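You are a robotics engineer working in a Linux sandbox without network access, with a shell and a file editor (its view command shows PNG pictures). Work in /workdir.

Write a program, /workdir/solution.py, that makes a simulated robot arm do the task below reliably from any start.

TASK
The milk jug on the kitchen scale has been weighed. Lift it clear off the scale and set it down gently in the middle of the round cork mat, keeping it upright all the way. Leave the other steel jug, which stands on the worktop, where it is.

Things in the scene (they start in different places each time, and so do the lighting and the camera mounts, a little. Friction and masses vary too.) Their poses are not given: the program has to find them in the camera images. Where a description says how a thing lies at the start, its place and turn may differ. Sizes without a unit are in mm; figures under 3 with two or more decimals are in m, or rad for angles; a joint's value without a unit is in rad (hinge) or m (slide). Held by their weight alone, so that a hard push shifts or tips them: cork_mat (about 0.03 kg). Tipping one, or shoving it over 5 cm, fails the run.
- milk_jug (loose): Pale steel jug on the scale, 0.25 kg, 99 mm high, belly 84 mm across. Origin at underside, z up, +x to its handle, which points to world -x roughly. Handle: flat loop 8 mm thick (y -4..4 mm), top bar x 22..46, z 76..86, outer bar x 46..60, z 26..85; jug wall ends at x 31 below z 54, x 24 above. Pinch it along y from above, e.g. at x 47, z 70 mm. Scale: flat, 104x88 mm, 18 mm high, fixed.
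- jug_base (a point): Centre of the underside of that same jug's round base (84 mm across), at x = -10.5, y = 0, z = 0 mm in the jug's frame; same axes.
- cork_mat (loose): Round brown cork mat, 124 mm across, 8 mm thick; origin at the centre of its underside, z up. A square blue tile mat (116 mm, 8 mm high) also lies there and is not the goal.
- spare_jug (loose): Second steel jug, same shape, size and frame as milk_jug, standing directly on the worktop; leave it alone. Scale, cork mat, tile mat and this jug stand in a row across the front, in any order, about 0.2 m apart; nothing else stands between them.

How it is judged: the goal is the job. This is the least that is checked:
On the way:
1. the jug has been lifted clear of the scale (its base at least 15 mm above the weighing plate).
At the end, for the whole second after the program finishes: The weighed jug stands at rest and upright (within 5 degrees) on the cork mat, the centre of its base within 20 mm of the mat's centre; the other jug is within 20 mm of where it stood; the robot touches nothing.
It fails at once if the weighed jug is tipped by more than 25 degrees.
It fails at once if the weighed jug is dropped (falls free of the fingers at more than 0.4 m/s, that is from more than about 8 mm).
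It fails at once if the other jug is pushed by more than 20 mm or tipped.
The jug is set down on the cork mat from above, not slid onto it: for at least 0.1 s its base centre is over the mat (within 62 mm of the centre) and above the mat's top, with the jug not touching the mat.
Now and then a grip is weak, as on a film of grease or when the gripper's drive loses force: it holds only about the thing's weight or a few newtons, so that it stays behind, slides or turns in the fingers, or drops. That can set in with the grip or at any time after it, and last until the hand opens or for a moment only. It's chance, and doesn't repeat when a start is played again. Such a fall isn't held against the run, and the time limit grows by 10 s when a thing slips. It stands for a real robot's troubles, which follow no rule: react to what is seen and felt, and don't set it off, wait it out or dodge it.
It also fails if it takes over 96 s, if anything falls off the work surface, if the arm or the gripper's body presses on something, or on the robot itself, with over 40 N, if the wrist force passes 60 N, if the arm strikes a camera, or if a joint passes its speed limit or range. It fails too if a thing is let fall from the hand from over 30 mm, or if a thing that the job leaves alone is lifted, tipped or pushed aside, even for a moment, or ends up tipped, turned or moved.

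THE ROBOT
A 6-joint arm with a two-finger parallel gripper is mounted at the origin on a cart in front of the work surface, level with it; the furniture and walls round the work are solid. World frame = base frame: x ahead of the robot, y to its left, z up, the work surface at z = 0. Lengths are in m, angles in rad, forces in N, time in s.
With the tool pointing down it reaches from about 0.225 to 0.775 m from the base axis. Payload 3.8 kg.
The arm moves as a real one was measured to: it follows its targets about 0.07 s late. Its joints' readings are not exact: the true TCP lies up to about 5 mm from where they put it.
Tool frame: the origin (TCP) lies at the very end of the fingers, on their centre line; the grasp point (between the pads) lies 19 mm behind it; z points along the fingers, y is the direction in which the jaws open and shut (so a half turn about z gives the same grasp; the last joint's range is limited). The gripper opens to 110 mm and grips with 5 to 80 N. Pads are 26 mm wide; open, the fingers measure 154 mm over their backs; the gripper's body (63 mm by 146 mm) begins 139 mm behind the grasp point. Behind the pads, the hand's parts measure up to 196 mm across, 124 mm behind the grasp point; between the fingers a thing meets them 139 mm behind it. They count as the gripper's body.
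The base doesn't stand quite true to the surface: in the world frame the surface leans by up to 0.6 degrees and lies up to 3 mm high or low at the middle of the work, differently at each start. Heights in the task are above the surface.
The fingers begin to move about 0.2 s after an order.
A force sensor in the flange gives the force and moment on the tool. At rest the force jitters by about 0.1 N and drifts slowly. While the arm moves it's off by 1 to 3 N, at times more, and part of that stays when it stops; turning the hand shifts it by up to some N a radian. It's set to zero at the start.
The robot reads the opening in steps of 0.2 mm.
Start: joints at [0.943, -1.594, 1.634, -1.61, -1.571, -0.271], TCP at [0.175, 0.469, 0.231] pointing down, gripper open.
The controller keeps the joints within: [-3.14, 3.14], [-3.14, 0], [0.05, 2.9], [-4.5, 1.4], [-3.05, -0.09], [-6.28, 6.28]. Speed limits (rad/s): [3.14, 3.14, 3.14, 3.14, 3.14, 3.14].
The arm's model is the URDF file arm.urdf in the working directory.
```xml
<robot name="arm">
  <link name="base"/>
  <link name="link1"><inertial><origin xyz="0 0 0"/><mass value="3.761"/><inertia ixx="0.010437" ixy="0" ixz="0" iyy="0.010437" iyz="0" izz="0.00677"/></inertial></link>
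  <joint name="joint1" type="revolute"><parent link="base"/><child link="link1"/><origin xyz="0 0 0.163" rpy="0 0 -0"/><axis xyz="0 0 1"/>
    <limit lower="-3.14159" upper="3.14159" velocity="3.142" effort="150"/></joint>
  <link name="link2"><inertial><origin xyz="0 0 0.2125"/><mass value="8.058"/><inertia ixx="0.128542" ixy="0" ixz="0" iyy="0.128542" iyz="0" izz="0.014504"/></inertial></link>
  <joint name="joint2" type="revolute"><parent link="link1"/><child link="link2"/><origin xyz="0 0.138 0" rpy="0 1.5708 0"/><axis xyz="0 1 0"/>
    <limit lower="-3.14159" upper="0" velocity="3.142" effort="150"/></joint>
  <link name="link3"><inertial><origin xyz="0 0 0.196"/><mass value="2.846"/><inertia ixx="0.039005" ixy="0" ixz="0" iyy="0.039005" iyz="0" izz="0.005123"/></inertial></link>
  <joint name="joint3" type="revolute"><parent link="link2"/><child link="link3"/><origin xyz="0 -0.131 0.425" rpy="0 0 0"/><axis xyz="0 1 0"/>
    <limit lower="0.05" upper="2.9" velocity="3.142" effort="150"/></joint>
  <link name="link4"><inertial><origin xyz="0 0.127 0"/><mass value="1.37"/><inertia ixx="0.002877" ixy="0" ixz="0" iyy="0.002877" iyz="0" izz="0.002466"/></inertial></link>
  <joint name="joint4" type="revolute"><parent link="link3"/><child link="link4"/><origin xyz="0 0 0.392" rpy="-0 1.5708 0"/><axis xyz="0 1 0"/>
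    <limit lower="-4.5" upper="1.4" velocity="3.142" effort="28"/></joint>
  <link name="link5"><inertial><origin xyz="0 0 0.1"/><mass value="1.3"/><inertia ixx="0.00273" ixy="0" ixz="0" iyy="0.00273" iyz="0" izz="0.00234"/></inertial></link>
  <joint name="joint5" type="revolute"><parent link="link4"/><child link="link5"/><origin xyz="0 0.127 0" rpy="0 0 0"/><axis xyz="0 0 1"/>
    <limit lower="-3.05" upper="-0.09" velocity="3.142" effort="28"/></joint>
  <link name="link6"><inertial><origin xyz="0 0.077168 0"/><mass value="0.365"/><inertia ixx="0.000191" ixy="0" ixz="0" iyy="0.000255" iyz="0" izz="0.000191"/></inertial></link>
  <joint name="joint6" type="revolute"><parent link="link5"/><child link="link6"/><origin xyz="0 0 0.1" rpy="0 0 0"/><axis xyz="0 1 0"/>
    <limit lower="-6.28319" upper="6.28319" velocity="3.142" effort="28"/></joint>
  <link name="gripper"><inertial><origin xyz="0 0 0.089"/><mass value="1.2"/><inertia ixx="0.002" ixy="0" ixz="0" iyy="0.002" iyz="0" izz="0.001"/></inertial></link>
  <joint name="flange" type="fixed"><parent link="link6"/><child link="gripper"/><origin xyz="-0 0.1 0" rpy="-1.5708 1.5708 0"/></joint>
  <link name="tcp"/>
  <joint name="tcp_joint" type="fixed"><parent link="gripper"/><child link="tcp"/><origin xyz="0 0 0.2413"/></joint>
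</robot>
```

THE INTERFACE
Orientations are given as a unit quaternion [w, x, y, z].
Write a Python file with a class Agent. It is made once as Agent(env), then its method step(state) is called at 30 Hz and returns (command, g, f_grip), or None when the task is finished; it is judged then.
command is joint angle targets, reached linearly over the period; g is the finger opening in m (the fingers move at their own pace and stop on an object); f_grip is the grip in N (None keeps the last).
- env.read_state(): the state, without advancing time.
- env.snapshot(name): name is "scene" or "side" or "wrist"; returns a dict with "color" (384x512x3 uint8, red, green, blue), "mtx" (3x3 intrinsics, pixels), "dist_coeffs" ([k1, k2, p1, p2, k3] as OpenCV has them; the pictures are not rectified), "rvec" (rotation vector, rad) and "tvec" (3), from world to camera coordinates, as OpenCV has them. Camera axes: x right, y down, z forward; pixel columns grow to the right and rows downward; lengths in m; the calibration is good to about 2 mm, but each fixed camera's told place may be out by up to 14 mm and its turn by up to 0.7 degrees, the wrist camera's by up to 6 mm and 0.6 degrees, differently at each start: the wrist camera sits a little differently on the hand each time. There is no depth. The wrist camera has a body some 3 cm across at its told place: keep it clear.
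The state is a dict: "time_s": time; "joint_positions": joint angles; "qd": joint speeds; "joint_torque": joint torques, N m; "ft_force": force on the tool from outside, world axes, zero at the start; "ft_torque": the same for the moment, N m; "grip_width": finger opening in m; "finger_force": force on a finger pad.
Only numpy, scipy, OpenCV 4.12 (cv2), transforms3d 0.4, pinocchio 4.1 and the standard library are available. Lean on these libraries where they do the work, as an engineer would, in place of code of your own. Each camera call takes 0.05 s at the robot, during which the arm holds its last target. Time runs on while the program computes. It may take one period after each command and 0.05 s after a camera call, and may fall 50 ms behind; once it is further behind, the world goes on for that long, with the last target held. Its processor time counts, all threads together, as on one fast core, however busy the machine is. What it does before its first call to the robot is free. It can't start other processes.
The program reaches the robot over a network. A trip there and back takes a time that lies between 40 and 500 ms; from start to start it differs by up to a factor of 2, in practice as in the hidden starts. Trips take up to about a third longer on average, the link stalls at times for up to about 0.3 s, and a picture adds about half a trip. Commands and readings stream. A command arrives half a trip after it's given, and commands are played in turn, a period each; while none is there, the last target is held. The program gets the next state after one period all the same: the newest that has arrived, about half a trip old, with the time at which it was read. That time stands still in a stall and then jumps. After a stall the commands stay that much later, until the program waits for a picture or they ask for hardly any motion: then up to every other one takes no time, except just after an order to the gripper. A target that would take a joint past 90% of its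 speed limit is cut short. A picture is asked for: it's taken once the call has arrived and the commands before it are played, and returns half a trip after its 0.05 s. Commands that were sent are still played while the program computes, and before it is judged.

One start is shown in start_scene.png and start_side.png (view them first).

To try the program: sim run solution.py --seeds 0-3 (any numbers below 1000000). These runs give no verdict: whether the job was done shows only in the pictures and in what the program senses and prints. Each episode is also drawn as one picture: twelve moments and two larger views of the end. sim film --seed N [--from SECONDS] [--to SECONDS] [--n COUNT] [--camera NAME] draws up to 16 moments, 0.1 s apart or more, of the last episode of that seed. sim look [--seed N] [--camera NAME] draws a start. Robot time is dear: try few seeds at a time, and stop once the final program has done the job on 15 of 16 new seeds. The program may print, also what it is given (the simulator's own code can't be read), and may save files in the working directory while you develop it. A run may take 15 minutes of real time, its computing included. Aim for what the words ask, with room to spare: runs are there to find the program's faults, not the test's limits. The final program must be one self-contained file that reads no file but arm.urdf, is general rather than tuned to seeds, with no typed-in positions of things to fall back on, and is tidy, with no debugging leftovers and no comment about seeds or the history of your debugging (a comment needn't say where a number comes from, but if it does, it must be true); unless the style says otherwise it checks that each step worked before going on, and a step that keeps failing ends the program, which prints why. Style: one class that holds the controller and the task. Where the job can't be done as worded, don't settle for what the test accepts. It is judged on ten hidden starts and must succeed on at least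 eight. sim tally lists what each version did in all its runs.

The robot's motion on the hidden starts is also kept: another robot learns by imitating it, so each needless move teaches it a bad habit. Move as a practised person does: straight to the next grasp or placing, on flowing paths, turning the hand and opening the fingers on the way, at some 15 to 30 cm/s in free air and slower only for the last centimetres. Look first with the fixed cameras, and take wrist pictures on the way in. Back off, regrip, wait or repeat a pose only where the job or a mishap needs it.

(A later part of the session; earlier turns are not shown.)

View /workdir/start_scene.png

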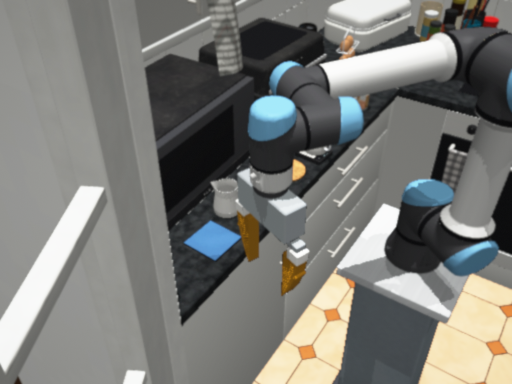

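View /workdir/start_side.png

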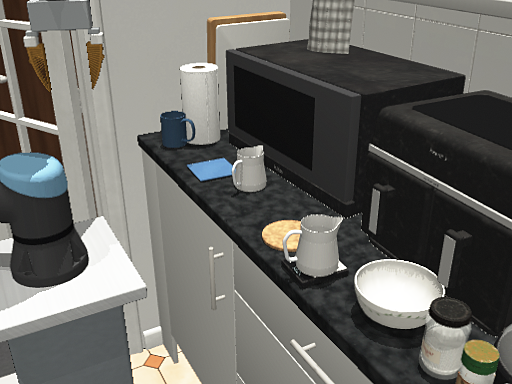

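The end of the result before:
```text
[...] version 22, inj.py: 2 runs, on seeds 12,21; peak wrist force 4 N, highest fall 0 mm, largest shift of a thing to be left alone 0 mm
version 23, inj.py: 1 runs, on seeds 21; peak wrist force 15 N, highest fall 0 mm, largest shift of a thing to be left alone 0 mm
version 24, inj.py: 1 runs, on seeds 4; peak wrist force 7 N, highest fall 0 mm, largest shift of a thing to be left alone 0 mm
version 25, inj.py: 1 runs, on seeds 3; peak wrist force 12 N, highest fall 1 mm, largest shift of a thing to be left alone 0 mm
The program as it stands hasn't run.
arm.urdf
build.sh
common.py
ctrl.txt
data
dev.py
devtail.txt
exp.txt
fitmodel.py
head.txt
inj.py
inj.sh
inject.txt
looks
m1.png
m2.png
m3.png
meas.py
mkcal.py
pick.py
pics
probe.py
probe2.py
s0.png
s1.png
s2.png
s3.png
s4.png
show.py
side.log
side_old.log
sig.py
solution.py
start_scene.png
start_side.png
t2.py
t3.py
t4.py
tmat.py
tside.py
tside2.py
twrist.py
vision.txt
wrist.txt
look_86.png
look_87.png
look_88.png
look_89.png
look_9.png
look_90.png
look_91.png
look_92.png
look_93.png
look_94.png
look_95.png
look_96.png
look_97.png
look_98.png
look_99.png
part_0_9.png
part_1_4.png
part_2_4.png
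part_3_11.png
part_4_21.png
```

```bash
cd /workdir && sed -n 300,472p solution.py
```

```bash
cd /workdir && sim run solution.py --seeds 200-203
```

```text
        pin.framesForwardKinematics(self.model, self.data, np.asarray(joints, float))
        return self.data.oMf[self.tcp].copy()

    def hand_pose(self, joints):
        frame = self.tool_frame(joints)
        return np.r_[frame.translation, np.arctan2(frame.rotation[1, 0], frame.rotation[0, 0])]

    def measured_hand(self):
        return self.hand_pose(self.state["joint_positions"])

    def command(self, pose):
        """Set the joint targets for a hand pose close to the last one."""
        target = pin.SE3(pin.rpy.rpyToMatrix(np.pi, 0.0, pose[3]), pose[:3])
        for _ in range(3):
            error = pin.log6(self.tool_frame(self.joints).actInv(target)).vector
            jacobian = pin.computeFrameJacobian(self.model, self.data, self.joints, self.tcp)
            self.joints = self.joints + np.linalg.solve(jacobian, error)
        self.hand = pose

    @staticmethod
    def leg(move, start=0.0, speed=SPEED):
        """A straight stroke of the hand that speeds up, cruises and slows down."""
        cruise = max(np.linalg.norm(move[:3]) / speed, abs(move[3]) / TURN_RATE)
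        ramp = np.clip(np.sqrt(0.5 * cruise), 0.15, 0.5)
        return SimpleNamespace(move=move, start=start, ramp=ramp, end=start + max(cruise, ramp) + ramp)

    @staticmethod
    def progress(leg, time):
        """The share of a stroke that is done at a time."""
        def run_up(t):
            phase = np.clip(t / leg.ramp, 0, 1)
            return leg.ramp * (phase - np.sin(np.pi * phase) / np.pi) / 2 + np.maximum(t - leg.ramp, 0)

        braking = leg.end - leg.ramp
        return (run_up(time - leg.start) - run_up(time - braking)) / (braking - leg.start)

    def glide(self, legs, watch=lambda: False):
        """Play overlapping strokes as one motion; brake and return False if watch() turns true."""
        origin, time, pace = self.hand, 0.0, 1.0
        while time < max(leg.end for leg in legs) and pace > 0:
            if watch() or pace < 1:
                pace = max(pace - 0.2, 0.0)
            time += pace * PERIOD
            self.command(origin + sum(leg.move * self.progress(leg, time) for leg in legs))
            yield
        return pace == 1

    def wait(self, done, timeout):
        """Hold still until done() and say whether that came in time."""
        for _ in range(round(timeout / PERIOD)):
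            if done():
                return True
            yield
        return False

    def settle(self):
        """Wait until the readings show the arm at rest on its target."""
        yield from self.wait(lambda: np.abs(self.readings[0]["joint_positions"] - self.joints).max() < 0.002, 2.0)

    def load(self, states):
        """The mean upward force on the hand, and the moment about its jaws' axis that a hanging jug adds to."""
        jaws = np.array([-np.sin(self.hand[3]), np.cos(self.hand[3]), 0.0])
        return np.mean([[state["ft_force"][2], jaws @ state["ft_torque"]] for state in states], axis=0)

    def push(self):
        """The recent upward force on the hand; the hanging jug makes it negative."""
        return self.load(self.readings)[0] - self.free_load[0]

    def pinching(self):
        return 0.0015 < self.state["grip_width"] < 0.012

    # ------------------------------------------------------ pictures and geometry

    def take_view(self, name):
        """Take a picture, rectify it and derive the images that the matching works on."""
        shot = self.env.snapshot(name)
        matrix = np.asarray(shot["mtx"])
        rotation = cv2.Rodrigues(np.asarray(shot["rvec"], float))[0]
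        rgb = cv2.undistort(shot["color"], matrix, np.asarray(shot["dist_coeffs"])).astype(np.float32) + 5
        red, green, blue = cv2.split(rgb)
        low, high = np.minimum(np.minimum(red, green), blue), np.maximum(np.maximum(red, green), blue)
        return SimpleNamespace(rays=matrix @ rotation, eye=-rotation.T @ np.ravel(shot["tvec"]), low=low, high=high,
                               shades=np.log(cv2.merge([low, high])), warmth=(red - blue) / (red + blue),
                               clear=np.ones_like(red))

    def wrist_view(self):
        """A wrist picture, with the camera's place corrected and the fingers blocked out."""
        view = self.take_view("wrist")
        half_width = self.env.read_state()["grip_width"] / 2
        if self.mount_error is None:
            self.mount_error = self.measure_mount(view, half_width)
        view.eye = view.eye + self.placed(self.mount_error[None], [0, 0, 0, self.hand[3]])[0, 0]
        for side in (-1, 1):
            corners = self.finger(side, half_width, np.array([-1, 1, -1, 1]), np.array([0, 0, 0.13, 0.13]), 0.0015)
            self.hide(view, self.placed(corners, self.hand)[0])
        return view

    def measure_mount(self, view, half_width):
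        """The error in the wrist camera's told place, from where the brown fingertips appear."""
        brown = np.clip((view.warmth - 0.05) / 0.3, 0, 1) * np.clip(2.5 - view.low / 50, 0, 1)
        across = np.r_[-np.ones(10), np.linspace(-0.85, 0.85, 10), np.ones(10)]
        heights = np.r_[np.linspace(0.002, 0.04, 10), np.zeros(10), np.linspace(0.002, 0.04, 10)]

        def outline(grow):
            tips = [self.finger(side, half_width, across, heights, grow) for side in (-1, 1)]
            return self.placed(np.vstack(tips), self.hand)

        def score(errors, gap=0.0007):
            shifts = self.placed(errors, [0, 0, 0, self.hand[3]])[0][:, None]
            inner, outer = (self.sample(view, brown, outline(grow) - shifts) for grow in (-gap, gap))
            return (inner - outer).mean(axis=1)

        errors = self.grid(*[self.span(0.0, 0.008, 0.002)] * 3)
        error, match = self.polish(score, errors[np.argmax(score(errors, 0.0015))], [0.001, 0.001, 0.002])
        return error if match > 0.25 else np.zeros(3)

    @staticmethod
    def finger(side, half_width, across, heights, grow):
        """Points of a finger's outline as the wrist camera sees it; across runs from the near side (-1) to 1."""
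        back = (across == -1) * (FINGER_TAPER * heights + 2 * grow)
        return np.column_stack([across * (PAD_HALF_WIDTH + grow), side * (half_width - grow + back), heights])

    @staticmethod
    def project(view, points):
        pixels = (points - view.eye) @ view.rays.T
        return (pixels[..., :2] / pixels[..., 2:]).astype(np.float32)

    def sample(self, view, image, points):
        """Image values at an array of world points, shaped (poses, points, 3)."""
        return cv2.remap(image, self.project(view, points), None, cv2.INTER_LINEAR)

    def contrast(self, view, inner, outer):
        """How clear a step in brightness, either way, lies between pairs of points (0..1 for each pose)."""
        step = np.abs(self.sample(view, view.shades, inner) - self.sample(view, view.shades, outer))
        clear = self.sample(view, view.clear, inner) * self.sample(view, view.clear, outer)
        return (clear * np.tanh(np.maximum(step[..., 0], step[..., 1]) / 0.5)).mean(axis=1)

    @staticmethod
    def bright_lines(view, width):
        """Rate each pixel (0..1) as part of a bright line thinner than width pixels."""
        return np.tanh(cv2.morphologyEx(np.log(view.low), cv2.MORPH_TOPHAT, np.ones((width, width))) / 0.4)

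    def rate_shades(self, view):
        """Rate each pixel as pale (0..1) and as dark (-1..1) against the worktop."""
        strip = self.grid(np.arange(*SEARCH_X, 0.01), np.arange(*SEARCH_Y, 0.01), [0.0])[None]
        shades = self.sample(view, view.high, strip)[self.sample(view, view.clear, strip) > 0.99]
        worktop = np.median(shades[shades < 1.6 * np.percentile(shades, 25)])
        neutral = np.clip(2 - np.abs(view.warmth) / 0.1, 0, 1)
        view.pale = neutral * np.clip(np.log(view.low / worktop) / 0.5 - 0.5, 0, 1)
        view.dark = np.clip(np.log(worktop / view.high) / 0.4, -1, 1)

    def hide(self, view, points):
        """Block out the convex outline of the points."""
        hull = cv2.convexHull(np.round(16 * self.project(view, points)).astype(np.int32))
        cv2.fillConvexPoly(view.clear, hull, 0.0, shift=4)

    def hide_jug(self, view, jug):
        angles = np.linspace(0, 2 * np.pi, 24, endpoint=False)
        body = np.vstack([self.ring(radius, z, angles) for radius, z in JUG_PROFILE] + [self.rim()])
        self.hide(view, self.placed(body, jug)[0])
        bar = self.grid(*[[-0.003, 0.003]] * 3)
        for start, end in zip(JUG_HANDLE, JUG_HANDLE[1:]):
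            self.hide(view, self.placed(np.vstack([start + bar, end + bar]), jug)[0])

    @staticmethod
    def hide_crockery(view, near):
        """Block out pale things that are too broad to be the scale's plate."""
        pixels_per_m = np.linalg.norm(np.cross(view.rays[0], view.rays[2])) / np.linalg.norm(view.eye - near[:3])
        pale = view.pale * view.clear > 0.5
        core = cv2.distanceTransform(pale.astype(np.uint8), cv2.DIST_L2, 3) > 0.043 * pixels_per_m
        view.clear[pale & (cv2.distanceTransform((~core).astype(np.uint8), cv2.DIST_L2, 3) < 0.075 * pixels_per_m)] = 0

    @staticmethod
```

```text
seed 200: ran (16.02 s, 0.76 s of it while the program computed)
  peaks (forces smoothed over 0.04 s; joint_speed as a share of its limit): {'wrist_N': 14.53, 'joint_speed': 0.51}
  printed:
    The jug stands on the cork mat, 1 mm from its centre.
seed 201: ran (18.72 s, 0.99 s of it while the program computed)
  peaks (forces smoothed over 0.04 s; joint_speed as a share of its limit): {'wrist_N': 17.0, 'joint_speed': 0.44}
  printed:
    The jug stands on the cork mat, 1 mm from its centre.
seed 202: ran (17.0 s, 0.52 s of it while the program computed)
  peaks (forces smoothed over 0.04 s; joint_speed as a share of its limit): {'wrist_N': 16.64, 'joint_speed': 0.62}
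  printed:
    The jug stands on the cork mat, 0 mm from its centre.
seed 203: ran (18.88 s, 0.86 s of it while the program computed)
  peaks (forces smoothed over 0.04 s; joint_speed as a share of its limit): {'wrist_N': 13.64, 'joint_speed': 0.39}
  printed:
    The jug stands on the cork mat, 1 mm from its centre.
seed 200 drawn, picture: /workdir/pics/film_59_200.png
seed 201 drawn, picture: /workdir/pics/film_59_201.png
seed 202 drawn, picture: /workdir/pics/film_59_202.png
seed 203 drawn, picture: /workdir/pics/film_59_203.png
4 run
```

View /workdir/pics/film_59_200.png

View /workdir/pics/film_59_201.png

View /workdir/pics/film_59_202.png

View /workdir/pics/film_59_203.png

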